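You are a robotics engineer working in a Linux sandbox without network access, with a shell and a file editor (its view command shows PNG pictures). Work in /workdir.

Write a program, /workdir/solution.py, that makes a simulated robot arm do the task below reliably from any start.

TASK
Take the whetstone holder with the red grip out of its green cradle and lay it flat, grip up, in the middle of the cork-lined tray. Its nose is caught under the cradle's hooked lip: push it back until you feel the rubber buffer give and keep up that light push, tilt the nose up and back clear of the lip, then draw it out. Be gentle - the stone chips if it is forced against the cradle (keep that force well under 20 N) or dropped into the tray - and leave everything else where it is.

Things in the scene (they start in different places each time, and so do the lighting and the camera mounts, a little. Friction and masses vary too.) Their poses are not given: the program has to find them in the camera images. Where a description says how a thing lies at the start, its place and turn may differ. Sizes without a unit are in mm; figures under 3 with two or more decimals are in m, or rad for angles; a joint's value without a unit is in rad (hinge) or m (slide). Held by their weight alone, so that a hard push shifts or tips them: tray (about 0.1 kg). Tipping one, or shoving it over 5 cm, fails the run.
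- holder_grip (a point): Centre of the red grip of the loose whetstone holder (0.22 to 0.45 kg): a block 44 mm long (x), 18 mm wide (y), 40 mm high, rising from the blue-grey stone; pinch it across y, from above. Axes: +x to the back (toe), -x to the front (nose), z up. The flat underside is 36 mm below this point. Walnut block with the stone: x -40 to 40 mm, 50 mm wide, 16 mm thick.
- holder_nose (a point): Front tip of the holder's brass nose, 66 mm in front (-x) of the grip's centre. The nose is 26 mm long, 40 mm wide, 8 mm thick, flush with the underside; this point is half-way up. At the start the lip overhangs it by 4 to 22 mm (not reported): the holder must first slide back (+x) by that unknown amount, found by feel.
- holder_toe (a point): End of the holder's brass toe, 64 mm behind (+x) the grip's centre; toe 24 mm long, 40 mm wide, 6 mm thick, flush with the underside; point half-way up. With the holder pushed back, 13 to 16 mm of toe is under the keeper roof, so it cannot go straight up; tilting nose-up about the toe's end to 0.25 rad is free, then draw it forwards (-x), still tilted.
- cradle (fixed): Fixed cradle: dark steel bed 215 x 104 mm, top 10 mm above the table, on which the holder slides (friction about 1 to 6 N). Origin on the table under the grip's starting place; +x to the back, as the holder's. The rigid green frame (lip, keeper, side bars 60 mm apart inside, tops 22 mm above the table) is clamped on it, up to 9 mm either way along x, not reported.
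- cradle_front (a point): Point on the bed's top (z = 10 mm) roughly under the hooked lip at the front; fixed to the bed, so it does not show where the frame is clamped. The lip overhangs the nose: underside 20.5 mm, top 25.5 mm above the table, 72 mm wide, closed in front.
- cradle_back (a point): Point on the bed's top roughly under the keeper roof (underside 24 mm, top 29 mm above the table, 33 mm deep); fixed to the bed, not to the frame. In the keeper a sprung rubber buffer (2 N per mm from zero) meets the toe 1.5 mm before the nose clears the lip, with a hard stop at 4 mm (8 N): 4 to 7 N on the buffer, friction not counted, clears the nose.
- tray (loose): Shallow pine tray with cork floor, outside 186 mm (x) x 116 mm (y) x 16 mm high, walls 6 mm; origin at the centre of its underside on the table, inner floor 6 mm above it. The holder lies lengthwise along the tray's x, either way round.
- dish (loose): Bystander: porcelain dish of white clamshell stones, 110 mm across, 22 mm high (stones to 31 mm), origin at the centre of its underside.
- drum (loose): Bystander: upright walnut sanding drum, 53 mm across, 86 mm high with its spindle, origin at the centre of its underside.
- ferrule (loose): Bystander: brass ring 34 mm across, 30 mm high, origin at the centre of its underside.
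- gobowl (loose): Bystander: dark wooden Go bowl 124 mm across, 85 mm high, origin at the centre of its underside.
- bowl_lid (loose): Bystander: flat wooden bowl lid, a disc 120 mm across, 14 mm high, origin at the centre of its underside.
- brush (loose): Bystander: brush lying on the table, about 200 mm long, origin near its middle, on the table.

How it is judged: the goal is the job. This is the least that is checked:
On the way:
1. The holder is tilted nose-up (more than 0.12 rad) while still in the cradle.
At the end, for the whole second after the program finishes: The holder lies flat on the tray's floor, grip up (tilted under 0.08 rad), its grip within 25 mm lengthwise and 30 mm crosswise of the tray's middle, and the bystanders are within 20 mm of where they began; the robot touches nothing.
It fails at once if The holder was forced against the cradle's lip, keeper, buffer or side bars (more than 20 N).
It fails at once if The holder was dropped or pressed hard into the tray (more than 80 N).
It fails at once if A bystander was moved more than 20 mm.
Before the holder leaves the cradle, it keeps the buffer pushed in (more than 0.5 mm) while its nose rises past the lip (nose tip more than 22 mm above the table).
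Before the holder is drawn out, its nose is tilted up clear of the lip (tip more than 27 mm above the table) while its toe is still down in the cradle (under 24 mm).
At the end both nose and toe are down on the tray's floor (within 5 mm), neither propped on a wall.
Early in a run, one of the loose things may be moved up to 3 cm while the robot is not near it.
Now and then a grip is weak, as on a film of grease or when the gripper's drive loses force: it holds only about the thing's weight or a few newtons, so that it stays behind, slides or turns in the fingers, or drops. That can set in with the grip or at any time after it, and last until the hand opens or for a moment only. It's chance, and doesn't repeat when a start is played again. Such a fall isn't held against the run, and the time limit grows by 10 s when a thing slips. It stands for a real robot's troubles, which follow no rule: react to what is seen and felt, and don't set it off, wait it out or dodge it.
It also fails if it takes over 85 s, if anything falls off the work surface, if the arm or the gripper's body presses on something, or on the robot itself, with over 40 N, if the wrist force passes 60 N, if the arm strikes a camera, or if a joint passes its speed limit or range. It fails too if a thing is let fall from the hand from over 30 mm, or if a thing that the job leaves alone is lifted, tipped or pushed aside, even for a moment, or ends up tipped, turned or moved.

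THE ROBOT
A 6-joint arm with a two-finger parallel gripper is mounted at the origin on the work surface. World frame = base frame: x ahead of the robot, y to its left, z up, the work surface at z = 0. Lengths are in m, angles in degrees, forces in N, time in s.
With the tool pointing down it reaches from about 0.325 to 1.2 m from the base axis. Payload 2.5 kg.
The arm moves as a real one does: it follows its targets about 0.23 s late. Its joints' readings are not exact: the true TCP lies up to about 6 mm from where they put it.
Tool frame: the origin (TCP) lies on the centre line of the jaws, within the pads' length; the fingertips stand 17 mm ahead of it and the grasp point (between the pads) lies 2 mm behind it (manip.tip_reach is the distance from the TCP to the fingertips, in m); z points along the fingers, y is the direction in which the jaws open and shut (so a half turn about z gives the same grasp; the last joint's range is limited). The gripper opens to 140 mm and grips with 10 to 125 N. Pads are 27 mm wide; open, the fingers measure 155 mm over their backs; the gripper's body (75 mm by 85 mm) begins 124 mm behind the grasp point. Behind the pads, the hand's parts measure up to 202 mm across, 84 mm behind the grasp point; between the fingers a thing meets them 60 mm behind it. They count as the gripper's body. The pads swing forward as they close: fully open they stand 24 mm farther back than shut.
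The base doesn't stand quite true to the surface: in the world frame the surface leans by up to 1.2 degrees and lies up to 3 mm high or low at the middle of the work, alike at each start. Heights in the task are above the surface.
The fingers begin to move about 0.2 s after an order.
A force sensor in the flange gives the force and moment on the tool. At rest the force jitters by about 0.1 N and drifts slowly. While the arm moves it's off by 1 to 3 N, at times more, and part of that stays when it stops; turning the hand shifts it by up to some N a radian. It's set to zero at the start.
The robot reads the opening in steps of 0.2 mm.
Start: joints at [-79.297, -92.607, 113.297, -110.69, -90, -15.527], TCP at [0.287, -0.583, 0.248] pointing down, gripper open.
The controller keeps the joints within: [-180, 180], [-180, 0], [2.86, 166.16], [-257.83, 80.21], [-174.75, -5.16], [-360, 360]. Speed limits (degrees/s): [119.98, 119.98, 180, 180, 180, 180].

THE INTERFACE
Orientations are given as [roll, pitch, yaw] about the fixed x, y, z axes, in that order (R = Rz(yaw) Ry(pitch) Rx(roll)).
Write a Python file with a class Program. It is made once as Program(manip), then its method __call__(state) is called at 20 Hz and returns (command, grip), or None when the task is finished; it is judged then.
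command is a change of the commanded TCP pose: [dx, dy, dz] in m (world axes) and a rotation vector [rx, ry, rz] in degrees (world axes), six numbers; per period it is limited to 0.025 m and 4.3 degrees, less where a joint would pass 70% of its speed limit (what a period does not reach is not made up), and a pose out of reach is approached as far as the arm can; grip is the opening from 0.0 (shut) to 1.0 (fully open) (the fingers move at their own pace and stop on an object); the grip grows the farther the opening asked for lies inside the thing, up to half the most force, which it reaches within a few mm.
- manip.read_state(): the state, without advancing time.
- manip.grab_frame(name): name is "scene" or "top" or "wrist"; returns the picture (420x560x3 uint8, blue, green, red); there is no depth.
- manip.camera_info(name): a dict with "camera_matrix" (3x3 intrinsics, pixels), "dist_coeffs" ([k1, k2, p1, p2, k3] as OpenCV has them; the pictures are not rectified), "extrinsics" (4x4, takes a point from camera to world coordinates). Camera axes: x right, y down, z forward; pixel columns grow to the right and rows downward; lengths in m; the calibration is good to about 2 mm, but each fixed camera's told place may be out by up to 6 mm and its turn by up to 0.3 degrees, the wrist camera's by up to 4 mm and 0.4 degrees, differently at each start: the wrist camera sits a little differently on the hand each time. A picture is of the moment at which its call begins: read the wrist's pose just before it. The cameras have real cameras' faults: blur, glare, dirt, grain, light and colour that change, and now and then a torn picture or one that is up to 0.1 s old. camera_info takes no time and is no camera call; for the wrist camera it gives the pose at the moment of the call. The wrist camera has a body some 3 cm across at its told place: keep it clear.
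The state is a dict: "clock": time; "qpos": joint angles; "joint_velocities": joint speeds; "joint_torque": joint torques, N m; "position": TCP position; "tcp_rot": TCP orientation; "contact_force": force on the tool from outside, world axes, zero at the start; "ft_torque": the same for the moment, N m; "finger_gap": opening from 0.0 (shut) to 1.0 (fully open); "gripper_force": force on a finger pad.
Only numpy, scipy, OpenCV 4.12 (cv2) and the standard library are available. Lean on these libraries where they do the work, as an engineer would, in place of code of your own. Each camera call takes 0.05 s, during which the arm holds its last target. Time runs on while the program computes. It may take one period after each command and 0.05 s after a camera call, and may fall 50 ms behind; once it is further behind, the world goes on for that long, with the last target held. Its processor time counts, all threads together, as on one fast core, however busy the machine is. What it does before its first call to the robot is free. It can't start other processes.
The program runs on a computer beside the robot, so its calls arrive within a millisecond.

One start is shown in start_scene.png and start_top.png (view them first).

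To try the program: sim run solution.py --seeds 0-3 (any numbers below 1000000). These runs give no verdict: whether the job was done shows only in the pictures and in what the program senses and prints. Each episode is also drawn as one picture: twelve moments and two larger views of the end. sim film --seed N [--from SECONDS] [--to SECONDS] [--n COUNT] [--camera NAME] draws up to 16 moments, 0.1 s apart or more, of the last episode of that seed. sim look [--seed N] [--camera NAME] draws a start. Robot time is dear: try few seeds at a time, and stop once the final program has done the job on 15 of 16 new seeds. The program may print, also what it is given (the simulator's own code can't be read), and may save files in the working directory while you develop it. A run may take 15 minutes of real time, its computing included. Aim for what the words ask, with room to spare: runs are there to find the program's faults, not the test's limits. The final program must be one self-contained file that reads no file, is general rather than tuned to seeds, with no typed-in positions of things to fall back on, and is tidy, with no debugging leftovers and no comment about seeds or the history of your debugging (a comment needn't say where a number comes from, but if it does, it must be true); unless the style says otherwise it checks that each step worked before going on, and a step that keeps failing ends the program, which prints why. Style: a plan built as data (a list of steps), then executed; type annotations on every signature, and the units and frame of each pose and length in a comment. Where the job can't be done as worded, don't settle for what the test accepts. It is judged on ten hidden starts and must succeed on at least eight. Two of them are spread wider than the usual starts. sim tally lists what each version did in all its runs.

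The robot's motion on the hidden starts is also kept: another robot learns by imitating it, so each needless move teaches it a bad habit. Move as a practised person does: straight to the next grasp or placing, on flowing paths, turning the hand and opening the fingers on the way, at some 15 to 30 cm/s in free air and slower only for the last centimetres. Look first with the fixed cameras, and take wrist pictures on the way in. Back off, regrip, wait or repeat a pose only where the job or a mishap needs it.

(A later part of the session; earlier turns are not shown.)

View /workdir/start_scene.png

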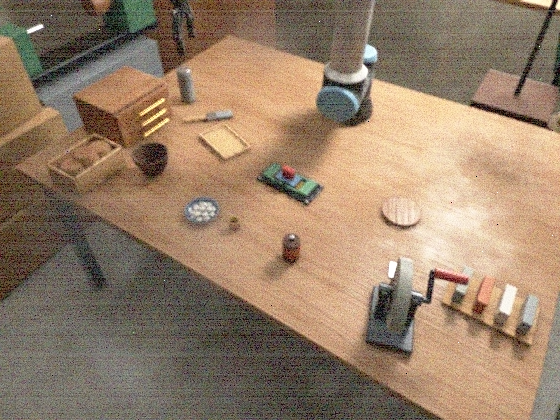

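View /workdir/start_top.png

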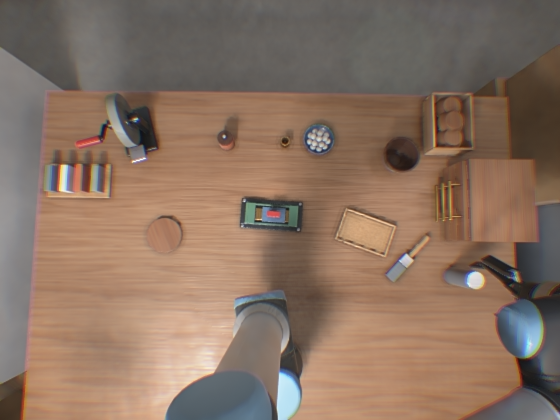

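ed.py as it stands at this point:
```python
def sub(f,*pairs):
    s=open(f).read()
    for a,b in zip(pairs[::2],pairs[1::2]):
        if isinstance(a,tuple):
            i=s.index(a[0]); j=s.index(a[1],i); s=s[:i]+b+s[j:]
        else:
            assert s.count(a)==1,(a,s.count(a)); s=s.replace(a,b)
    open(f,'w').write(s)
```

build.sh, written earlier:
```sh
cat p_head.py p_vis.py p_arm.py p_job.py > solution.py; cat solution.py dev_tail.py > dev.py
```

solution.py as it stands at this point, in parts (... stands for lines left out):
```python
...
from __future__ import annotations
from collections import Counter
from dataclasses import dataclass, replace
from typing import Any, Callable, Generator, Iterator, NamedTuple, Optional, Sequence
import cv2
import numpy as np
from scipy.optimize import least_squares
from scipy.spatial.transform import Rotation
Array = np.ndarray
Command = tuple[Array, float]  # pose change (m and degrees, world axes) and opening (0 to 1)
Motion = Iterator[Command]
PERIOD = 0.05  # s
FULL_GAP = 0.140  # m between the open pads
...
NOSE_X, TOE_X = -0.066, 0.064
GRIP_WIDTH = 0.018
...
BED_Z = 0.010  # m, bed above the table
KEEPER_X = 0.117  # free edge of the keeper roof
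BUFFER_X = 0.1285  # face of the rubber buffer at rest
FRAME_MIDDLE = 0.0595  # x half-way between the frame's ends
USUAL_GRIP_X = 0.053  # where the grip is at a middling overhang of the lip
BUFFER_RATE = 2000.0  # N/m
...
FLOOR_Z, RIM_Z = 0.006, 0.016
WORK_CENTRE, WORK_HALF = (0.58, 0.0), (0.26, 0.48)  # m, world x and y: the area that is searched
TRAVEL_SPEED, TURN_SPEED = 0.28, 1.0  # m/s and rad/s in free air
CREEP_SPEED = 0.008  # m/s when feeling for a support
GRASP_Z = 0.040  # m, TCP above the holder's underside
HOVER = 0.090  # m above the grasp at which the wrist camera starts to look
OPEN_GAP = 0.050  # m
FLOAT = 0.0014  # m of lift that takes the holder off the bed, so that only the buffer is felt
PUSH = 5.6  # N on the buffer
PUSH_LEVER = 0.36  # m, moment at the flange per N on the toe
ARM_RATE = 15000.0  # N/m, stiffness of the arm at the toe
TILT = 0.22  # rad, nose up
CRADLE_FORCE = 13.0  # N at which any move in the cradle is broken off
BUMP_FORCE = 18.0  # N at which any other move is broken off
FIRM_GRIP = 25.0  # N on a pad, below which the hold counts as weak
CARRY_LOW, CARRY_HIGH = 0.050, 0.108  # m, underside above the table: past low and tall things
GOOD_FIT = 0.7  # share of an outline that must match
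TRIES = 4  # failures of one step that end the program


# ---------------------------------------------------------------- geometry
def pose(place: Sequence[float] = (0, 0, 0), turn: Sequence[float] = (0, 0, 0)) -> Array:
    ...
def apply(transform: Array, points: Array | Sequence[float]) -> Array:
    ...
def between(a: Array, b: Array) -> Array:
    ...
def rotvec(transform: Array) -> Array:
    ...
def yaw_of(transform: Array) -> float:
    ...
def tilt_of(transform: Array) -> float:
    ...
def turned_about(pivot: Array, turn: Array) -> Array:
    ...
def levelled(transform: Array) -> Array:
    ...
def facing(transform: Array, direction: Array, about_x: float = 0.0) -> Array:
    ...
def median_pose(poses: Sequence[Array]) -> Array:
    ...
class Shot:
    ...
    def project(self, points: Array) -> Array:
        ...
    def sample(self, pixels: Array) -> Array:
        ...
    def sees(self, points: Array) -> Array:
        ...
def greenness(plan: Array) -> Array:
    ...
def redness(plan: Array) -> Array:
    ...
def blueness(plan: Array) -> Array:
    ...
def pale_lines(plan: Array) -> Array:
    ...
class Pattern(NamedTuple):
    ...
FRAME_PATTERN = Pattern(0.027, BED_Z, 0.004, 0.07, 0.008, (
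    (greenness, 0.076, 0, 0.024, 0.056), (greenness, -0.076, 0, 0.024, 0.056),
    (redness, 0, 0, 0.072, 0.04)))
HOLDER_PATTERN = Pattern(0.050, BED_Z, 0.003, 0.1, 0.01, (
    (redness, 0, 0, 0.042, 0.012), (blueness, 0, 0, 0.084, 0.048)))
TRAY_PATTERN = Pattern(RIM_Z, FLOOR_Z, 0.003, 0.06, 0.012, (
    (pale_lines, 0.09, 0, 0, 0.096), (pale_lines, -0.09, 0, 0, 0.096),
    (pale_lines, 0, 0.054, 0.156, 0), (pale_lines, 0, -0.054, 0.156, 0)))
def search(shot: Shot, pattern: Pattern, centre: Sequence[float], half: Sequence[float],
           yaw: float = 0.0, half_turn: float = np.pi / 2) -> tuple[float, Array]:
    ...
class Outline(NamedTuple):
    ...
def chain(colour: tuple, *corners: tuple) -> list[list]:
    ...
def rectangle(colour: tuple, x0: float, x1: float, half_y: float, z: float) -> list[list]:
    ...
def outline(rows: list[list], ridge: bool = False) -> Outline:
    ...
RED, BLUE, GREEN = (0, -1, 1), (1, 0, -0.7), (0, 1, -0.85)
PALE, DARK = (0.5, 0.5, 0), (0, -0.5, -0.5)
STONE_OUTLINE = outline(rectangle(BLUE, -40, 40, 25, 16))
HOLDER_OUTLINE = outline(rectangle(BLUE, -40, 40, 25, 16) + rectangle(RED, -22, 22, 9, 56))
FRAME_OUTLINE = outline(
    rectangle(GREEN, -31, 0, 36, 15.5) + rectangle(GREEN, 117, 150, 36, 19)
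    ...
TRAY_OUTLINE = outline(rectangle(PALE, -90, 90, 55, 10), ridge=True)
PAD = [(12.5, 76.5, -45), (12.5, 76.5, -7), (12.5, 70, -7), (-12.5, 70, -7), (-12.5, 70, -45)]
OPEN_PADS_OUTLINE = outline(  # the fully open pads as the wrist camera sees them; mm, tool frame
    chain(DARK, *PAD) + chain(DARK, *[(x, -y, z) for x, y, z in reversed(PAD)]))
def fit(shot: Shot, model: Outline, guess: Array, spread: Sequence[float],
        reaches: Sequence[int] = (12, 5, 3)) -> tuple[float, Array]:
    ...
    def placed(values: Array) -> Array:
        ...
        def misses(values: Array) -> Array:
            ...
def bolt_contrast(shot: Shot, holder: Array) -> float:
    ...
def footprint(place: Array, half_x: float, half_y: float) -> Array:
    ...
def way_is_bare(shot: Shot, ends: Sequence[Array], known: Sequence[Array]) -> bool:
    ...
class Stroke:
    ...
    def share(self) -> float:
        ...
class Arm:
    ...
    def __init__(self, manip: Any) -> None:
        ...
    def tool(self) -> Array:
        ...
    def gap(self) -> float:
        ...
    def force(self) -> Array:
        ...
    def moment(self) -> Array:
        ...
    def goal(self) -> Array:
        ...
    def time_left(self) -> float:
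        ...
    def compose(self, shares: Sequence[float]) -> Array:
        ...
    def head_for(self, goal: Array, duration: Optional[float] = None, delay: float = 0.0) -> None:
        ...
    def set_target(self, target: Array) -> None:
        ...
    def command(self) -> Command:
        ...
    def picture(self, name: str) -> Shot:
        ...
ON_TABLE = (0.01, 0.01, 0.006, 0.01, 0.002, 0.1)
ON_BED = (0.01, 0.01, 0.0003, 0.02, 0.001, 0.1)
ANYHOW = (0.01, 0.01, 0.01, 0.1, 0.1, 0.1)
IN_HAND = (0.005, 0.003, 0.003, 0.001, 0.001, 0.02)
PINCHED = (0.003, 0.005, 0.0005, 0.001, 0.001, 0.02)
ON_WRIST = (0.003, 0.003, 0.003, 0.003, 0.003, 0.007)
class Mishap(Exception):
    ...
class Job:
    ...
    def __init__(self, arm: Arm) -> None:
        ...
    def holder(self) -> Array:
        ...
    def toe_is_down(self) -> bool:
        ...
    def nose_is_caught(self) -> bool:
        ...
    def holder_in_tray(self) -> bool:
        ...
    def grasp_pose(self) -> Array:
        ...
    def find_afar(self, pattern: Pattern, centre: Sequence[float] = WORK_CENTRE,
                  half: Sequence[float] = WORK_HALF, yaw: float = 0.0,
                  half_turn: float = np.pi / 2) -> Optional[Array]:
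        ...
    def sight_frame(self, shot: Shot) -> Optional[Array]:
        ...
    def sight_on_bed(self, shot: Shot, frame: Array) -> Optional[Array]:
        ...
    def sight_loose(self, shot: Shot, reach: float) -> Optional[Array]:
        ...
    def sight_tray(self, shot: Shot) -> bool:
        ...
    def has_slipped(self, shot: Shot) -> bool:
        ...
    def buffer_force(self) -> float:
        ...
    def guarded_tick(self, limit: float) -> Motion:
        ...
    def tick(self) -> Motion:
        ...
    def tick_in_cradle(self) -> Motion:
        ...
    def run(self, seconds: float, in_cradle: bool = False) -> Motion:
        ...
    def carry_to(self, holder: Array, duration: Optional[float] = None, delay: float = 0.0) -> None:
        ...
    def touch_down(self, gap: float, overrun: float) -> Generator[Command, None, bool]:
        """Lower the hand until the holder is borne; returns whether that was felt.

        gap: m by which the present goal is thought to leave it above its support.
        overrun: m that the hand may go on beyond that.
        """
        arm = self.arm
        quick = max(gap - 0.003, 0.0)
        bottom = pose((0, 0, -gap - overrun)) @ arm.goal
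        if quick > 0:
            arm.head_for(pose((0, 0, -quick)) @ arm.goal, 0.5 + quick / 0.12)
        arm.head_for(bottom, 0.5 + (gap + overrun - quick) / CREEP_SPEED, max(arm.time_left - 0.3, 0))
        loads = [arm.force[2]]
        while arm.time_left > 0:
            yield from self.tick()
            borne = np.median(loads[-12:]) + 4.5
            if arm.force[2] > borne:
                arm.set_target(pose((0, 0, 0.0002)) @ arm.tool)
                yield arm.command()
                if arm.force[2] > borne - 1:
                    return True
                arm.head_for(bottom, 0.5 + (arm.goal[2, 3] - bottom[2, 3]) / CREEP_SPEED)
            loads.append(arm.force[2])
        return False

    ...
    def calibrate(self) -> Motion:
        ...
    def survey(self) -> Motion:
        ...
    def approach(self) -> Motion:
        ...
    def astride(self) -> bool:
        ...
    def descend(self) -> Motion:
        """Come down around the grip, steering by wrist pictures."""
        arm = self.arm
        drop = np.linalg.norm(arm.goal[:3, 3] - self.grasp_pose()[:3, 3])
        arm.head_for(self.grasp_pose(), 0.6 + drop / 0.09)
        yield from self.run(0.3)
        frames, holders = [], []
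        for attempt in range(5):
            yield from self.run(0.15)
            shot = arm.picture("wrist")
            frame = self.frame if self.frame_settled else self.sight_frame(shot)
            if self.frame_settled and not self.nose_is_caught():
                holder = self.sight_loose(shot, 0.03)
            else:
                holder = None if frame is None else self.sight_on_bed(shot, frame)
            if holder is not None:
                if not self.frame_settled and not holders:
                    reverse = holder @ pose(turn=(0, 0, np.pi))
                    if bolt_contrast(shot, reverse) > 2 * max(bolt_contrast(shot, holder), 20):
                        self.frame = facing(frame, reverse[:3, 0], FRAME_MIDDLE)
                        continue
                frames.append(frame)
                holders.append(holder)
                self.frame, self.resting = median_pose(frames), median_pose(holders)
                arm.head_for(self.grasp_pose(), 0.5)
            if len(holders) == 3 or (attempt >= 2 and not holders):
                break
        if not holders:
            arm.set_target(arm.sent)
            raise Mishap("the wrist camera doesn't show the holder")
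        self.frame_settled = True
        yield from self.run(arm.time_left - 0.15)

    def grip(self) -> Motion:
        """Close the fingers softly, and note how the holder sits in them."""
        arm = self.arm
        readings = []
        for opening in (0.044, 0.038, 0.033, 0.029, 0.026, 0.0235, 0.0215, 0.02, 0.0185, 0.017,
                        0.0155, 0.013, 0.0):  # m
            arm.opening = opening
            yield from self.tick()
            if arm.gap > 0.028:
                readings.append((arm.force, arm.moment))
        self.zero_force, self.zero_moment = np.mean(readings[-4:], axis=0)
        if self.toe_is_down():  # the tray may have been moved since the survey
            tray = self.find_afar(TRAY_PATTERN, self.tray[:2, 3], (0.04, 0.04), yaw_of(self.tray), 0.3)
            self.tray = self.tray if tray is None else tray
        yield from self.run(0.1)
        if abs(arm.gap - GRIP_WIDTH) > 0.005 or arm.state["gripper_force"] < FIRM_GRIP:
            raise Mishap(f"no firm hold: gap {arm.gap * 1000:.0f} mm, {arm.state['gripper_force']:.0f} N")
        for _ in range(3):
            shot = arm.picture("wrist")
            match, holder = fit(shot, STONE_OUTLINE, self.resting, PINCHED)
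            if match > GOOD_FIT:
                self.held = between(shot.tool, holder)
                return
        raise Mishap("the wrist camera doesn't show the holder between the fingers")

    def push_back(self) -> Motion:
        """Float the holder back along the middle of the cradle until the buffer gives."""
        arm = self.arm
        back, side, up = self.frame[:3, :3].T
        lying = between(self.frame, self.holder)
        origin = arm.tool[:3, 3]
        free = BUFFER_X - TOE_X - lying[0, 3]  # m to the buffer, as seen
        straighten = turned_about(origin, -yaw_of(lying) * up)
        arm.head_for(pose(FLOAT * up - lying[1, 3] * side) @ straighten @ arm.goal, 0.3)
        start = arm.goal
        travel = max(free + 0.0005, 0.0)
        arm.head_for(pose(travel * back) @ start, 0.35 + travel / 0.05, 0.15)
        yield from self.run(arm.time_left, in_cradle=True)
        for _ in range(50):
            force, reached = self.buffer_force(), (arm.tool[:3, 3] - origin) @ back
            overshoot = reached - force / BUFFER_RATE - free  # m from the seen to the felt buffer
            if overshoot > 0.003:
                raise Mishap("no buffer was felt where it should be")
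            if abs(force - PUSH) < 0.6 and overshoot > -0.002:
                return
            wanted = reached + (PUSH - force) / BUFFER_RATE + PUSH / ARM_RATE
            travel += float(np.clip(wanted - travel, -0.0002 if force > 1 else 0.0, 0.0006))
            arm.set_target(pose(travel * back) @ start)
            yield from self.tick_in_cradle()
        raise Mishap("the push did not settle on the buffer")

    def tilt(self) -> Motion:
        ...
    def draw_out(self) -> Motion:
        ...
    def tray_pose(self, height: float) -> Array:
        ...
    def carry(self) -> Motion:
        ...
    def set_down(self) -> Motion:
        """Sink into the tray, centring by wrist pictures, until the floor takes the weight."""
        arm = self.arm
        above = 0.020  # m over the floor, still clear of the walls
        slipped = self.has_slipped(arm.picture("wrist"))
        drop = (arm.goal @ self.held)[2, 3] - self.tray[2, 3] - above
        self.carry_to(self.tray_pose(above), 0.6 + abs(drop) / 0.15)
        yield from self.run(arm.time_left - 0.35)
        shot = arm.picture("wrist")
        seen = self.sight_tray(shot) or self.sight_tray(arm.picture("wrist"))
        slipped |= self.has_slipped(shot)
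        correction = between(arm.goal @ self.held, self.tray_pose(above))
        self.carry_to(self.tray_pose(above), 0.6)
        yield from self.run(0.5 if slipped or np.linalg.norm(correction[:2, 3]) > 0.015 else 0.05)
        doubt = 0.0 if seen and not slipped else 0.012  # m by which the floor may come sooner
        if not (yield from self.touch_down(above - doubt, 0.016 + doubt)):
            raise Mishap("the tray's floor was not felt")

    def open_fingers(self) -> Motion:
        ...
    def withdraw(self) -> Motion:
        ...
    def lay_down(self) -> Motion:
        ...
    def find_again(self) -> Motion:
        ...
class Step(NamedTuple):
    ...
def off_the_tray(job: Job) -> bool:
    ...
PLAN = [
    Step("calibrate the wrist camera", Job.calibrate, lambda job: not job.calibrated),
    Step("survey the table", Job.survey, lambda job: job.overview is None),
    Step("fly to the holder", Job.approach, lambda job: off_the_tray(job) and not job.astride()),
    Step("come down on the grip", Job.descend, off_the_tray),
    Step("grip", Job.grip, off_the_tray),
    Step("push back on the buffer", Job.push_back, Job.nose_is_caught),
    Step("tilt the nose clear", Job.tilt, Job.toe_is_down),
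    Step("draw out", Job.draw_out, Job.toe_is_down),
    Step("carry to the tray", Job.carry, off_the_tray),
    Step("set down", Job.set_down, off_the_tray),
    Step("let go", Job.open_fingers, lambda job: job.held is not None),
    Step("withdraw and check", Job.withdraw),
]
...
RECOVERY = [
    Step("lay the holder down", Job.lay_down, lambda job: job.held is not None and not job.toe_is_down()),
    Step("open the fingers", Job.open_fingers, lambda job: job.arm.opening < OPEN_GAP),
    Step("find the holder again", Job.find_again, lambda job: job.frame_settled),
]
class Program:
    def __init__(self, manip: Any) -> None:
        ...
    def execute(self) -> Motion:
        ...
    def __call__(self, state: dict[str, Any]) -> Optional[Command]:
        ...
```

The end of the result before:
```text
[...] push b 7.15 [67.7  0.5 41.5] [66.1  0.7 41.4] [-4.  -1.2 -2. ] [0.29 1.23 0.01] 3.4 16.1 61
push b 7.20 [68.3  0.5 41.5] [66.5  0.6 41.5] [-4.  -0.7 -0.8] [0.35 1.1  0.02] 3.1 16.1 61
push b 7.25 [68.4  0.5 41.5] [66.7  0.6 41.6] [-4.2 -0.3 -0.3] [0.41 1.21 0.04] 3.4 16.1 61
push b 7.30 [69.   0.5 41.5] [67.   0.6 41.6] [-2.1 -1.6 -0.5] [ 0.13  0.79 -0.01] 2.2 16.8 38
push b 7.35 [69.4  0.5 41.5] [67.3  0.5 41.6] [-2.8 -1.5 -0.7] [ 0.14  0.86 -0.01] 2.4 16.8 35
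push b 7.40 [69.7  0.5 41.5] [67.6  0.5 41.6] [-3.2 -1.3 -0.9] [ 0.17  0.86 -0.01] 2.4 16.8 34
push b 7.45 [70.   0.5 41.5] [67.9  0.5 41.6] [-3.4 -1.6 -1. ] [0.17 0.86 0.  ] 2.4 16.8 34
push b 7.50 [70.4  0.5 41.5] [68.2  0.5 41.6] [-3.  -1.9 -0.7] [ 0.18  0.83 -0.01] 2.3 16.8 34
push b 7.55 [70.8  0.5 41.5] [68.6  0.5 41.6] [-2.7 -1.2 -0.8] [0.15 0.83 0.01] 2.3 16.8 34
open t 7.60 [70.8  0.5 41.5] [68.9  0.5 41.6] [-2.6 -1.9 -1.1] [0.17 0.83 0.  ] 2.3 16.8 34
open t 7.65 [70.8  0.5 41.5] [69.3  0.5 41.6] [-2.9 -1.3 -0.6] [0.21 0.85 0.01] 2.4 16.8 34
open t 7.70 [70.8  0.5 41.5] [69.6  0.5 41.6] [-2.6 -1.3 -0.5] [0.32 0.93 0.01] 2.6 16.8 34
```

```bash
cd /workdir; python3 - <<'E'
from ed import sub
sub('p_head.py',"ARM_RATE = 15000.0  # N/m, stiffness of the arm at the toe","ARM_RATE = 11000.0  # N/m, rough stiffness of the arm at the toe","FIRM_GRIP = 25.0","FIRM_GRIP = 45.0","PUSH = 5.6","PUSH = 5.7")
sub('p_job.py',
"        for _ in range(50):\n","        yielding = PUSH / ARM_RATE  # m that the arm gives under the push\n        for _ in range(50):\n",
'''            if abs(force - PUSH) < 0.6 and overshoot > -0.002:
                return
            wanted = reached + (PUSH - force) / BUFFER_RATE + PUSH / ARM_RATE
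''','''            if -0.7 < force - PUSH < 1.3 and overshoot > -0.0025:
                return
            if force > PUSH - 1.5:
                yielding += 0.05 * (PUSH - force) / BUFFER_RATE
            wanted = reached + (PUSH - force) / BUFFER_RATE + yielding
''',
"        yield from self.run(0.1)\n","        for _ in range(10):\n            yield from self.tick()\n            if arm.state[\"gripper_force\"] > FIRM_GRIP:\n                break\n",
"quick = max(gap - 0.003, 0.0)","quick = max(gap - 0.0045, 0.0)",
('''        shot = arm.picture("wrist")
        seen = self.sight_tray(shot) or''',"        if not (yield from self.touch"),'''        floors = []  # m, world z
        for pause in (0.15, 0.0):
            shot = arm.picture("wrist")
            slipped |= self.has_slipped(shot)
            if self.sight_tray(shot):
                floors.append(self.tray[2, 3])
                self.tray[2, 3] = max(floors)  # a late picture shows the floor too low
            correction = between(arm.goal @ self.held, self.tray_pose(above))
            self.carry_to(self.tray_pose(above), 0.5)
            yield from self.run(0.5 if np.linalg.norm(correction[:3, 3]) > 0.015 else pause)
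        doubt = 0.0 if floors and not slipped else 0.012  # m by which the floor may come sooner
''')
E
sh build.sh; sim run dev.py --seeds 139; sim run dev.py --seeds 103; sed -n '/^# -* the job/,$p' solution.py; awk 'length>110' solution.py
```

```text
seed 139: ran (15.59 s, 0.14 s of it while the program computed)
  peaks (forces smoothed over 0.04 s; joint_speed as a share of its limit): {'wrist_N': 9.61, 'joint_speed': 0.43}
  printed:
        3.1 come down  F 3.7 inframe [45.3, -0.6, 0.1, 0.0, 0.0, -0.0] buf -0.1
        4.7 grip       F 5.9 inframe [45.6, -0.9, 0.0, 0.0, 0.0, 0.1] buf 0.9
        5.5 push back  F 6.9 inframe [66.2, 0.6, 0.7, 0.1, 0.1, -0.0] buf 5.1
        7.2 tilt the n F 8.4 inframe [67.4, 0.5, 13.8, 0.1, 11.9, 0.0] buf 6.5
        8.6 draw out   F 8.4 inframe [53.4, 0.5, 17.7, 0.1, 12.6, 0.0] buf -2.4
        9.2 carry to t F 3.7 z 0.050
       10.9 set down   F 8.6 intray [0.0, 0.0, 0.2, -0.0, 0.0, -180.0]
       13.0 let go     F10.8 
       13.3 withdraw a F 3.3 intray [-0.9, 0.4, 0.9, -0.9, -0.6, 180.0]
    The holder lies flat in the middle of the tray.
    /workdir/d/c_23553338.pkl minfit {'F': 0.9, 'H': 0.95, 'T': 0.97, 'S': 0.96, 'P': 1.0}
seed 139 drawn, picture: /workdir/pics/film_22_139.png
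1 run
seed 103: ran (15.57 s, 0.17 s of it while the program computed)
  peaks (forces smoothed over 0.04 s; joint_speed as a share of its limit): {'wrist_N': 13.1, 'joint_speed': 0.25}
  printed:
        3.1 come down  F 2.0 inframe [49.1, -0.4, -0.1, -1.5, 0.0, -0.1] buf 0.0
        4.7 grip       F 5.0 inframe [48.5, -0.2, 0.0, -1.5, 0.0, -0.3] buf -0.3
        5.5 push back  F 6.2 inframe [66.6, 0.6, 0.9, -1.5, 0.0, -0.0] buf 5.1
        6.9 tilt the n F 7.7 inframe [68.2, 0.6, 13.9, -1.5, 11.9, -0.0] buf 5.5
        8.3 draw out   F 8.0 inframe [54.2, 0.7, 17.7, -1.5, 12.5, 0.0] buf -2.3
        8.9 carry to t F 4.1 z 0.108
       10.6 set down   F15.6 intray [-0.1, -0.1, 0.3, -0.0, 0.0, 0.0]
       13.0 let go     F17.8 
       13.3 withdraw a F 2.5 intray [0.5, -0.9, 0.2, -1.6, -0.9, 0.0]
    The holder lies flat in the middle of the tray.
    /workdir/d/c_23595219.pkl minfit {'F': 0.99, 'H': 1.0, 'T': 0.97, 'S': 1.0, 'P': 0.95}
seed 103 drawn, picture: /workdir/pics/film_23_103.png
1 run
# ---------------------------------------------------------------- the job

# How far a guess may be out, along (m) and about (rad) the thing's own x, y and z.
ON_TABLE = (0.01, 0.01, 0.006, 0.01, 0.002, 0.1)
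ON_BED = (0.01, 0.01, 0.0003, 0.02, 0.001, 0.1)
ANYHOW = (0.01, 0.01, 0.01, 0.1, 0.1, 0.1)
IN_HAND = (0.005, 0.003, 0.003, 0.001, 0.001, 0.02)
PINCHED = (0.003, 0.005, 0.0005, 0.001, 0.001, 0.02)
ON_WRIST = (0.003, 0.003, 0.003, 0.003, 0.003, 0.007)


class Mishap(Exception):
    """A step did not work."""


class Job:
    """What is known of the scene, and the steps that act on it. Poses are in the world frame."""

    def __init__(self, arm: Arm) -> None:
        self.arm = arm
        self.calibrated = False
        self.frame = np.eye(4)
        self.frame_settled = False  # whether the wrist camera has fixed the frame's pose
        self.tray = np.eye(4)
        self.resting = np.eye(4)  # holder's pose when last seen lying, or let go
        self.held: Optional[Array] = None  # holder's pose in the tool frame while it is gripped
        self.overview: Optional[Shot] = None  # picture of the table before the arm came over it
        self.overview_things: list[Array] = []  # cradle and tray as seen in it
        self.zero_force, self.zero_moment = np.zeros(3), np.zeros(3)  # readings with the hand empty

    # -- where the holder is

    @property
    def holder(self) -> Array:
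        return self.resting if self.held is None else self.arm.tool @ self.held

    def toe_is_down(self) -> bool:
        """Whether the toe is down between the cradle's side bars."""
        x, y, z = apply(between(self.frame, self.holder), (TOE_X, 0, 0))
        return 0.06 < x < 0.14 and abs(y) < 0.015 and z < 0.009

    def nose_is_caught(self) -> bool:
        """Whether the holder lies in the cradle with its nose below the top of the lip."""
        return self.toe_is_down() and apply(between(self.frame, self.holder), (NOSE_X, 0, 0))[2] < 0.010

    def holder_in_tray(self) -> bool:
        """Whether the holder lies flat in the middle of the tray, both ends well off the walls."""
        lying = between(self.tray, self.holder)
        ends = abs(footprint(lying, 0.066, 0.025))
        return bool(abs(lying[0, 3]) < 0.015 and abs(lying[1, 3]) < 0.018 and abs(lying[2, 3]) < 0.007
                    and lying[2, 2] > np.cos(0.07) and (ends[:, :2] < (0.084, 0.049)).all())

    def grasp_pose(self) -> Array:
        """Tool pose that pinches the resting holder, the way round nearest to the hand's."""
        return facing(self.resting @ pose((0, 0, GRASP_Z), (0, np.pi, 0)), self.arm.goal[:3, 0])

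    # -- seeing

    def find_afar(self, pattern: Pattern, centre: Sequence[float] = WORK_CENTRE,
                  half: Sequence[float] = WORK_HALF, yaw: float = 0.0,
                  half_turn: float = np.pi / 2) -> Optional[Array]:
        """Level pose of a thing from the fixed cameras, if they show it; ranges as for search."""
        best_score, best = pattern.least, None
        for name in ("top", "scene"):
            score, found = search(self.arm.picture(name), pattern, centre, half, yaw, half_turn)
            if score > best_score:
                best_score, best = score, found
            if best_score > 2 * pattern.least:
                break
        return best

    def sight_frame(self, shot: Shot) -> Optional[Array]:
        """The green frame's pose from a wrist picture."""
        expected = apply(self.frame, (FRAME_MIDDLE, 0, 0))
        middle = search(shot, FRAME_PATTERN, expected[:2], (0.035, 0.035), yaw_of(self.frame), 0.15)[1]
        match, frame = fit(shot, FRAME_OUTLINE, middle @ pose((-FRAME_MIDDLE, 0, 0)), ON_TABLE)
        return frame if match > GOOD_FIT else None

    def sight_on_bed(self, shot: Shot, frame: Array) -> Optional[Array]:
        """The holder's pose from a wrist picture, given that it lies flat in the frame (world pose)."""
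        middle, yaw = apply(frame, (FRAME_MIDDLE, 0, 0)), yaw_of(frame)
        guess = search(shot, HOLDER_PATTERN, middle[:2], (0.025, 0.025), yaw, 0.0)[1]
        guess[2, 3] = middle[2]
        match, holder = fit(shot, HOLDER_OUTLINE, guess, ON_BED)
        return holder if match > GOOD_FIT else None

    def sight_loose(self, shot: Shot, reach: float) -> Optional[Array]:
        """The holder's pose from a wrist picture, lying anyhow within reach (m) of its last place."""
        last = self.holder
        match, holder = fit(shot, HOLDER_OUTLINE, last, ANYHOW)
        if match < 0.85:
            score, guess = search(shot, HOLDER_PATTERN, last[:2, 3], (reach, reach))
            if score > HOLDER_PATTERN.least:
                guess = facing(guess, last[:3, 0])
                starts = [guess @ pose((0, 0, rise), (0, tilt, 0))
                          for rise, tilt in ((-0.006, 0), (0.014, 0), (0.004, 0.18), (0.004, -0.18))]
                fits = [fit(shot, HOLDER_OUTLINE, start, ANYHOW, (16, 10, 5, 3)) for start in starts]
                match, holder = max([(match, holder), *fits], key=lambda result: result[0])
        return holder if match > GOOD_FIT else None

    def sight_tray(self, shot: Shot) -> bool:
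        """Update the tray's pose from a wrist picture; returns whether it was seen."""
        match, tray = fit(shot, TRAY_OUTLINE, self.tray, ON_TABLE, (16, 6, 3))
        if match < GOOD_FIT:
            guess = search(shot, TRAY_PATTERN, self.tray[:2, 3], (0.08, 0.08))[1]
            match, tray = fit(shot, TRAY_OUTLINE, guess, ON_TABLE)
        if match > GOOD_FIT:
            self.tray = levelled(tray)
        return match > GOOD_FIT

    def has_slipped(self, shot: Shot) -> bool:
        """Whether the stone has moved in the wrist picture; if so, its place in the hand is updated."""
        held = self.held
        for attempt in range(3):  # a single picture may be torn
            shot = self.arm.picture("wrist") if attempt else shot
            match, holder = fit(shot, STONE_OUTLINE, shot.tool @ self.held, IN_HAND, (16, 6, 3))
            if match > GOOD_FIT:
                held = between(shot.tool, holder)
                if (abs(between(self.held, held)[:3, 3]) < (0.002, 0.002, 0.005)).all():
                    return False
        self.held = held
        return True

    # -- feeling and moving

    def buffer_force(self) -> float:
        """Push on the toe (N) along the cradle, from the moment, which is quieter than the force."""
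        return float((self.arm.moment - self.zero_moment) @ self.frame[:3, 1]) / PUSH_LEVER

    def guarded_tick(self, limit: float) -> Motion:
        """One period of motion, watching the force (limit in N) and that the holder stays in hand."""
        arm = self.arm
        yield arm.command()
        if np.linalg.norm(arm.force - self.zero_force) > limit:
            arm.set_target(arm.tool)
            raise Mishap(f"met more than {limit:.0f} N")
        if self.held is not None and arm.gap < GRIP_WIDTH / 2:
            self.resting, self.held = self.holder, None
            arm.set_target(arm.sent)
            raise Mishap("the holder slipped out of the fingers")

    def tick(self) -> Motion:
        """One period of motion in the open, where the force's zero wanders as the hand moves."""
        yield from self.guarded_tick(BUMP_FORCE)
        self.zero_force += 0.05 * (self.arm.force - self.zero_force)

    def tick_in_cradle(self) -> Motion:
        """One period of motion with the holder in the cradle, where its hold must be firm."""
        yield from self.guarded_tick(CRADLE_FORCE)
        if self.arm.state["gripper_force"] < FIRM_GRIP:
            self.arm.set_target(self.arm.tool)
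            raise Mishap("the grip went weak")

    def run(self, seconds: float, in_cradle: bool = False) -> Motion:
        """Let the strokes run for a time."""
        for _ in range(int(np.ceil(seconds / PERIOD - 1e-6))):
            yield from self.tick_in_cradle() if in_cradle else self.tick()

    def carry_to(self, holder: Array, duration: Optional[float] = None, delay: float = 0.0) -> None:
        """Add a stroke that brings the gripped holder to a world pose."""
        self.arm.head_for(holder @ np.linalg.inv(self.held), duration, delay)

    def touch_down(self, gap: float, overrun: float) -> Generator[Command, None, bool]:
        """Lower the hand until the holder is borne; returns whether that was felt.

        gap: m by which the present goal is thought to leave it above its support.
        overrun: m that the hand may go on beyond that.
        """
        arm = self.arm
        quick = max(gap - 0.0045, 0.0)
        bottom = pose((0, 0, -gap - overrun)) @ arm.goal
        if quick > 0:
            arm.head_for(pose((0, 0, -quick)) @ arm.goal, 0.5 + quick / 0.12)
        arm.head_for(bottom, 0.5 + (gap + overrun - quick) / CREEP_SPEED, max(arm.time_left - 0.3, 0))
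        loads = [arm.force[2]]
        while arm.time_left > 0:
            yield from self.tick()
            borne = np.median(loads[-12:]) + 4.5
            if arm.force[2] > borne:
                arm.set_target(pose((0, 0, 0.0002)) @ arm.tool)
                yield arm.command()
                if arm.force[2] > borne - 1:
                    return True
                arm.head_for(bottom, 0.5 + (arm.goal[2, 3] - bottom[2, 3]) / CREEP_SPEED)
            loads.append(arm.force[2])
        return False

    # -- the steps

    def calibrate(self) -> Motion:
        """Find the wrist camera's true place on the hand from its view of the open pads."""
        shot = self.arm.picture("wrist")
        match, pads = fit(replace(shot, tool=None), OPEN_PADS_OUTLINE, shot.tool, ON_WRIST)
        if match < GOOD_FIT:
            raise Mishap("the wrist camera doesn't show the pads")
        self.arm.camera_error, self.calibrated = between(shot.tool, pads)[:3, 3], True
        yield from ()

    def survey(self) -> Motion:
        """Find the cradle and the tray with the fixed cameras."""
        middle = self.find_afar(FRAME_PATTERN)
        tray = self.find_afar(TRAY_PATTERN)
        if middle is None or tray is None:
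            raise Mishap("the fixed cameras don't show the " + ("cradle" if middle is None else "tray"))
        self.overview, self.overview_things = self.arm.picture("top"), [middle, tray]
        self.frame = facing(middle, -self.arm.tool[:3, 0]) @ pose((-FRAME_MIDDLE, 0, 0))
        self.resting, self.tray = self.frame @ pose((USUAL_GRIP_X, 0, 0)), tray
        yield from ()

    def approach(self) -> Motion:
        """Fly to above the grip, turning the hand and setting the fingers on the way."""
        arm = self.arm
        arm.opening = OPEN_GAP
        hover = self.grasp_pose() @ pose((0, 0, -HOVER))
        rise = hover[2, 3] - arm.goal[2, 3]
        if rise > 0.02:
            arm.head_for(pose((0, 0, rise)) @ arm.goal)
        arm.head_for(hover, delay=0.4 if rise > 0.02 else 0.0)
        yield from self.run(arm.time_left - 0.3)

    def astride(self) -> bool:
        """Whether the open fingers already stand on either side of the grip."""
        offset = between(self.grasp_pose(), self.arm.goal)
        near = (abs(offset[:3, 3]) < (0.03, 0.01, HOVER)).all() and abs(yaw_of(offset)) < 0.2
        return self.frame_settled and bool(near)

    def descend(self) -> Motion:
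        """Come down around the grip, steering by wrist pictures."""
        arm = self.arm
        drop = np.linalg.norm(arm.goal[:3, 3] - self.grasp_pose()[:3, 3])
        arm.head_for(self.grasp_pose(), 0.6 + drop / 0.09)
        yield from self.run(0.3)
        frames, holders = [], []
        for attempt in range(5):
            yield from self.run(0.15)
            shot = arm.picture("wrist")
            frame = self.frame if self.frame_settled else self.sight_frame(shot)
            if self.frame_settled and not self.nose_is_caught():
                holder = self.sight_loose(shot, 0.03)
            else:
                holder = None if frame is None else self.sight_on_bed(shot, frame)
            if holder is not None:
                if not self.frame_settled and not holders:
                    reverse = holder @ pose(turn=(0, 0, np.pi))
                    if bolt_contrast(shot, reverse) > 2 * max(bolt_contrast(shot, holder), 20):
                        self.frame = facing(frame, reverse[:3, 0], FRAME_MIDDLE)
                        continue
                frames.append(frame)
                holders.append(holder)
                self.frame, self.resting = median_pose(frames), median_pose(holders)
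                arm.head_for(self.grasp_pose(), 0.5)
            if len(holders) == 3 or (attempt >= 2 and not holders):
                break
        if not holders:
            arm.set_target(arm.sent)
            raise Mishap("the wrist camera doesn't show the holder")
        self.frame_settled = True
        yield from self.run(arm.time_left - 0.15)

    def grip(self) -> Motion:
        """Close the fingers softly, and note how the holder sits in them."""
        arm = self.arm
        readings = []
        for opening in (0.044, 0.038, 0.033, 0.029, 0.026, 0.0235, 0.0215, 0.02, 0.0185, 0.017,
                        0.0155, 0.013, 0.0):  # m
            arm.opening = opening
            yield from self.tick()
            if arm.gap > 0.028:
                readings.append((arm.force, arm.moment))
        self.zero_force, self.zero_moment = np.mean(readings[-4:], axis=0)
        if self.toe_is_down():  # the tray may have been moved since the survey
            tray = self.find_afar(TRAY_PATTERN, self.tray[:2, 3], (0.04, 0.04), yaw_of(self.tray), 0.3)
            self.tray = self.tray if tray is None else tray
        for _ in range(10):
            yield from self.tick()
            if arm.state["gripper_force"] > FIRM_GRIP:
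                break
        if abs(arm.gap - GRIP_WIDTH) > 0.005 or arm.state["gripper_force"] < FIRM_GRIP:
            raise Mishap(f"no firm hold: gap {arm.gap * 1000:.0f} mm, {arm.state['gripper_force']:.0f} N")
        for _ in range(3):
            shot = arm.picture("wrist")
            match, holder = fit(shot, STONE_OUTLINE, self.resting, PINCHED)
            if match > GOOD_FIT:
                self.held = between(shot.tool, holder)
                return
        raise Mishap("the wrist camera doesn't show the holder between the fingers")

    def push_back(self) -> Motion:
        """Float the holder back along the middle of the cradle until the buffer gives."""
        arm = self.arm
        back, side, up = self.frame[:3, :3].T
        lying = between(self.frame, self.holder)
        origin = arm.tool[:3, 3]
        free = BUFFER_X - TOE_X - lying[0, 3]  # m to the buffer, as seen
        straighten = turned_about(origin, -yaw_of(lying) * up)
        arm.head_for(pose(FLOAT * up - lying[1, 3] * side) @ straighten @ arm.goal, 0.3)
        start = arm.goal
        travel = max(free + 0.0005, 0.0)
        arm.head_for(pose(travel * back) @ start, 0.35 + travel / 0.05, 0.15)
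        yield from self.run(arm.time_left, in_cradle=True)
        yielding = PUSH / ARM_RATE  # m that the arm gives under the push
        for _ in range(50):
            force, reached = self.buffer_force(), (arm.tool[:3, 3] - origin) @ back
            overshoot = reached - force / BUFFER_RATE - free  # m from the seen to the felt buffer
            if overshoot > 0.003:
                raise Mishap("no buffer was felt where it should be")
            if -0.7 < force - PUSH < 1.3 and overshoot > -0.0025:
                return
            if force > PUSH - 1.5:
                yielding += 0.05 * (PUSH - force) / BUFFER_RATE
            wanted = reached + (PUSH - force) / BUFFER_RATE + yielding
            travel += float(np.clip(wanted - travel, -0.0002 if force > 1 else 0.0, 0.0006))
            arm.set_target(pose(travel * back) @ start)
            yield from self.tick_in_cradle()
        raise Mishap("the push did not settle on the buffer")

    def tilt(self) -> Motion:
        """Raise the nose about the toe's end, which keeps the buffer pushed in."""
        arm = self.arm
        caught = self.nose_is_caught()
        start, toe = arm.goal, apply(self.holder, (TOE_X, 0, 0.002))
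        angle = TILT - tilt_of(between(self.frame, self.holder))
        lift = np.array([0, 0, 0 if caught else FLOAT])  # the push has floated a caught holder
        arc = Stroke(lift, angle * self.frame[:3, 1], 0.5 + abs(angle) / 0.25, 0.0)
        while arc.time < arc.duration:
            arc.time += PERIOD
            share = arc.share()
            arm.set_target(pose(share * arc.shift) @ turned_about(toe, share * arc.turn) @ start)
            yield from self.tick_in_cradle()
            if caught and self.nose_is_caught() and self.buffer_force() < 2.0:
                arm.set_target(arm.tool)
                raise Mishap("the push on the buffer was lost")
        if self.has_slipped(arm.picture("wrist")):
            raise Mishap("the holder turned in the fingers")

    def draw_out(self) -> Motion:
        """Draw the tilted holder forwards until its toe is out from under the keeper."""
        arm = self.arm
        tilted = arm.goal @ self.held
        distance = apply(between(self.frame, tilted), (TOE_X, 0, 0))[0] - (KEEPER_X - 0.012)
        if distance > 0:
            self.carry_to(tilted @ pose((-distance, 0, 0)), 0.7)
            yield from self.run(arm.time_left - 0.1, in_cradle=True)
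            if self.has_slipped(arm.picture("wrist")):
                raise Mishap("the holder stayed behind in the cradle")

    def tray_pose(self, height: float) -> Array:
        """Holder's pose at a height (m) over the middle of the tray's floor, turned the least."""
        return pose((0, 0, height)) @ facing(self.tray, (self.arm.goal @ self.held)[:3, 0])

    def carry(self) -> Motion:
        """Lift the holder, level it and take it to the tray, as low as the things on the way allow."""
        arm = self.arm
        start = levelled(arm.goal @ self.held)
        bare = way_is_bare(self.overview, [start, self.tray], self.overview_things)
        height = CARRY_LOW if bare else CARRY_HIGH
        start[2, 3] = height
        self.carry_to(start, 0.9 if bare else 1.1)
        self.carry_to(self.tray_pose(height - self.tray[2, 3]), delay=0.35 if bare else 0.55)
        yield from self.run(0.5, in_cradle=self.toe_is_down())
        yield from self.run(arm.time_left - 0.25)

    def set_down(self) -> Motion:
        """Sink into the tray, centring by wrist pictures, until the floor takes the weight."""
        arm = self.arm
        above = 0.020  # m over the floor, still clear of the walls
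        slipped = self.has_slipped(arm.picture("wrist"))
        drop = (arm.goal @ self.held)[2, 3] - self.tray[2, 3] - above
        self.carry_to(self.tray_pose(above), 0.6 + abs(drop) / 0.15)
        yield from self.run(arm.time_left - 0.35)
        floors = []  # m, world z
        for pause in (0.15, 0.0):
            shot = arm.picture("wrist")
            slipped |= self.has_slipped(shot)
            if self.sight_tray(shot):
                floors.append(self.tray[2, 3])
                self.tray[2, 3] = max(floors)  # a late picture shows the floor too low
            correction = between(arm.goal @ self.held, self.tray_pose(above))
            self.carry_to(self.tray_pose(above), 0.5)
            yield from self.run(0.5 if np.linalg.norm(correction[:3, 3]) > 0.015 else pause)
        doubt = 0.0 if floors and not slipped else 0.012  # m by which the floor may come sooner
        if not (yield from self.touch_down(above - doubt, 0.016 + doubt)):
            raise Mishap("the tray's floor was not felt")

    def open_fingers(self) -> Motion:
        """Let go of whatever is between the fingers."""
        self.resting, self.held = self.holder, None
        self.arm.opening = OPEN_GAP
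        for _ in range(20):
            yield self.arm.command()
            if self.arm.gap > GRIP_WIDTH + 0.005:
                return
        raise Mishap("the fingers don't open")

    def withdraw(self) -> Motion:
        """Rise clear of the holder and check how it lies."""
        arm = self.arm
        rise = self.holder[2, 3] + GRASP_Z + 0.07 - arm.goal[2, 3]
        if rise > 0:
            arm.head_for(pose((0, 0, rise)) @ arm.goal)
        yield from self.run(arm.time_left + 0.2)
        for _ in range(3):
            shot = arm.picture("wrist")
            seen = self.sight_tray(shot)
            holder = self.sight_loose(shot, 0.04)
            if holder is not None:
                self.resting = holder
                if seen and self.holder_in_tray():
                    return
        raise Mishap("the holder isn't seen flat in the middle of the tray")

    # -- after a mishap

    def lay_down(self) -> Motion:
        """Give the holder's weight back to whatever is below it."""
        arm = self.arm
        for _ in range(5):
            yield arm.command()
        self.has_slipped(arm.picture("wrist"))
        lowest = footprint(arm.goal @ self.held, 0.065, 0.02)[:, 2].min()
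        yield from self.touch_down(max(lowest - 0.03, 0.0), 0.035)

    def find_again(self) -> Motion:
        """Look for the holder from where the hand is, then from above, then with the fixed cameras."""
        arm = self.arm
        yield from self.run(0.25)
        for attempt in range(3):
            holder = self.sight_loose(arm.picture("wrist"), 0.12)
            if holder is not None:
                self.resting = facing(holder, self.frame[:3, 0])
                return
            if attempt == 1:
                holder = self.find_afar(HOLDER_PATTERN)
                self.resting = self.resting if holder is None else holder
            self.resting = levelled(self.resting)
            self.resting[2, 3] = BED_Z + 0.02
            yield from self.approach()
            yield from self.run(0.6)
        raise Mishap("the holder can't be found lying grip up")


# ---------------------------------------------------------------- the plan

class Step(NamedTuple):
    name: str
    action: Callable[[Job], Motion]
    needed: Callable[[Job], bool] = lambda job: True


def off_the_tray(job: Job) -> bool:
    return job.held is not None or not job.holder_in_tray()


PLAN = [
    Step("calibrate the wrist camera", Job.calibrate, lambda job: not job.calibrated),
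    Step("survey the table", Job.survey, lambda job: job.overview is None),
    Step("fly to the holder", Job.approach, lambda job: off_the_tray(job) and not job.astride()),
    Step("come down on the grip", Job.descend, off_the_tray),
    Step("grip", Job.grip, off_the_tray),
    Step("push back on the buffer", Job.push_back, Job.nose_is_caught),
    Step("tilt the nose clear", Job.tilt, Job.toe_is_down),
    Step("draw out", Job.draw_out, Job.toe_is_down),
    Step("carry to the tray", Job.carry, off_the_tray),
    Step("set down", Job.set_down, off_the_tray),
    Step("let go", Job.open_fingers, lambda job: job.held is not None),
    Step("withdraw and check", Job.withdraw),
]

# Run after a mishap, before the plan is taken up again.
RECOVERY = [
    Step("lay the holder down", Job.lay_down, lambda job: job.held is not None and not job.toe_is_down()),
    Step("open the fingers", Job.open_fingers, lambda job: job.arm.opening < OPEN_GAP),
    Step("find the holder again", Job.find_again, lambda job: job.frame_settled),
]


class Program:
    def __init__(self, manip: Any) -> None:
        self.arm = Arm(manip)
        self.job = Job(self.arm)
        self.commands = self.execute()

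    def execute(self) -> Motion:
        """Work through the plan; a mishap puts the recovery steps and the plan in its place."""
        failures: Counter[str] = Counter()
        steps = list(PLAN)
        while steps:
            step = steps.pop(0)
            try:
                if step.needed(self.job):
                    yield from step.action(self.job)
            except Mishap as mishap:
                failures[step.name] += 1
                print(f"{self.arm.state['clock']:.1f} s, {step.name}: {mishap}")
                if failures[step.name] >= TRIES:
                    print(f"Giving up: '{step.name}' failed {TRIES} times.")
                    return
                steps = RECOVERY + PLAN
        print("The holder lies flat in the middle of the tray.")

    def __call__(self, state: dict[str, Any]) -> Optional[Command]:
        self.arm.state = state
        return next(self.commands, None)
    margin = max(np.hypot(abs(x) + length / 2, abs(y) + width / 2) for _, x, y, length, width in pattern.boxes)
```

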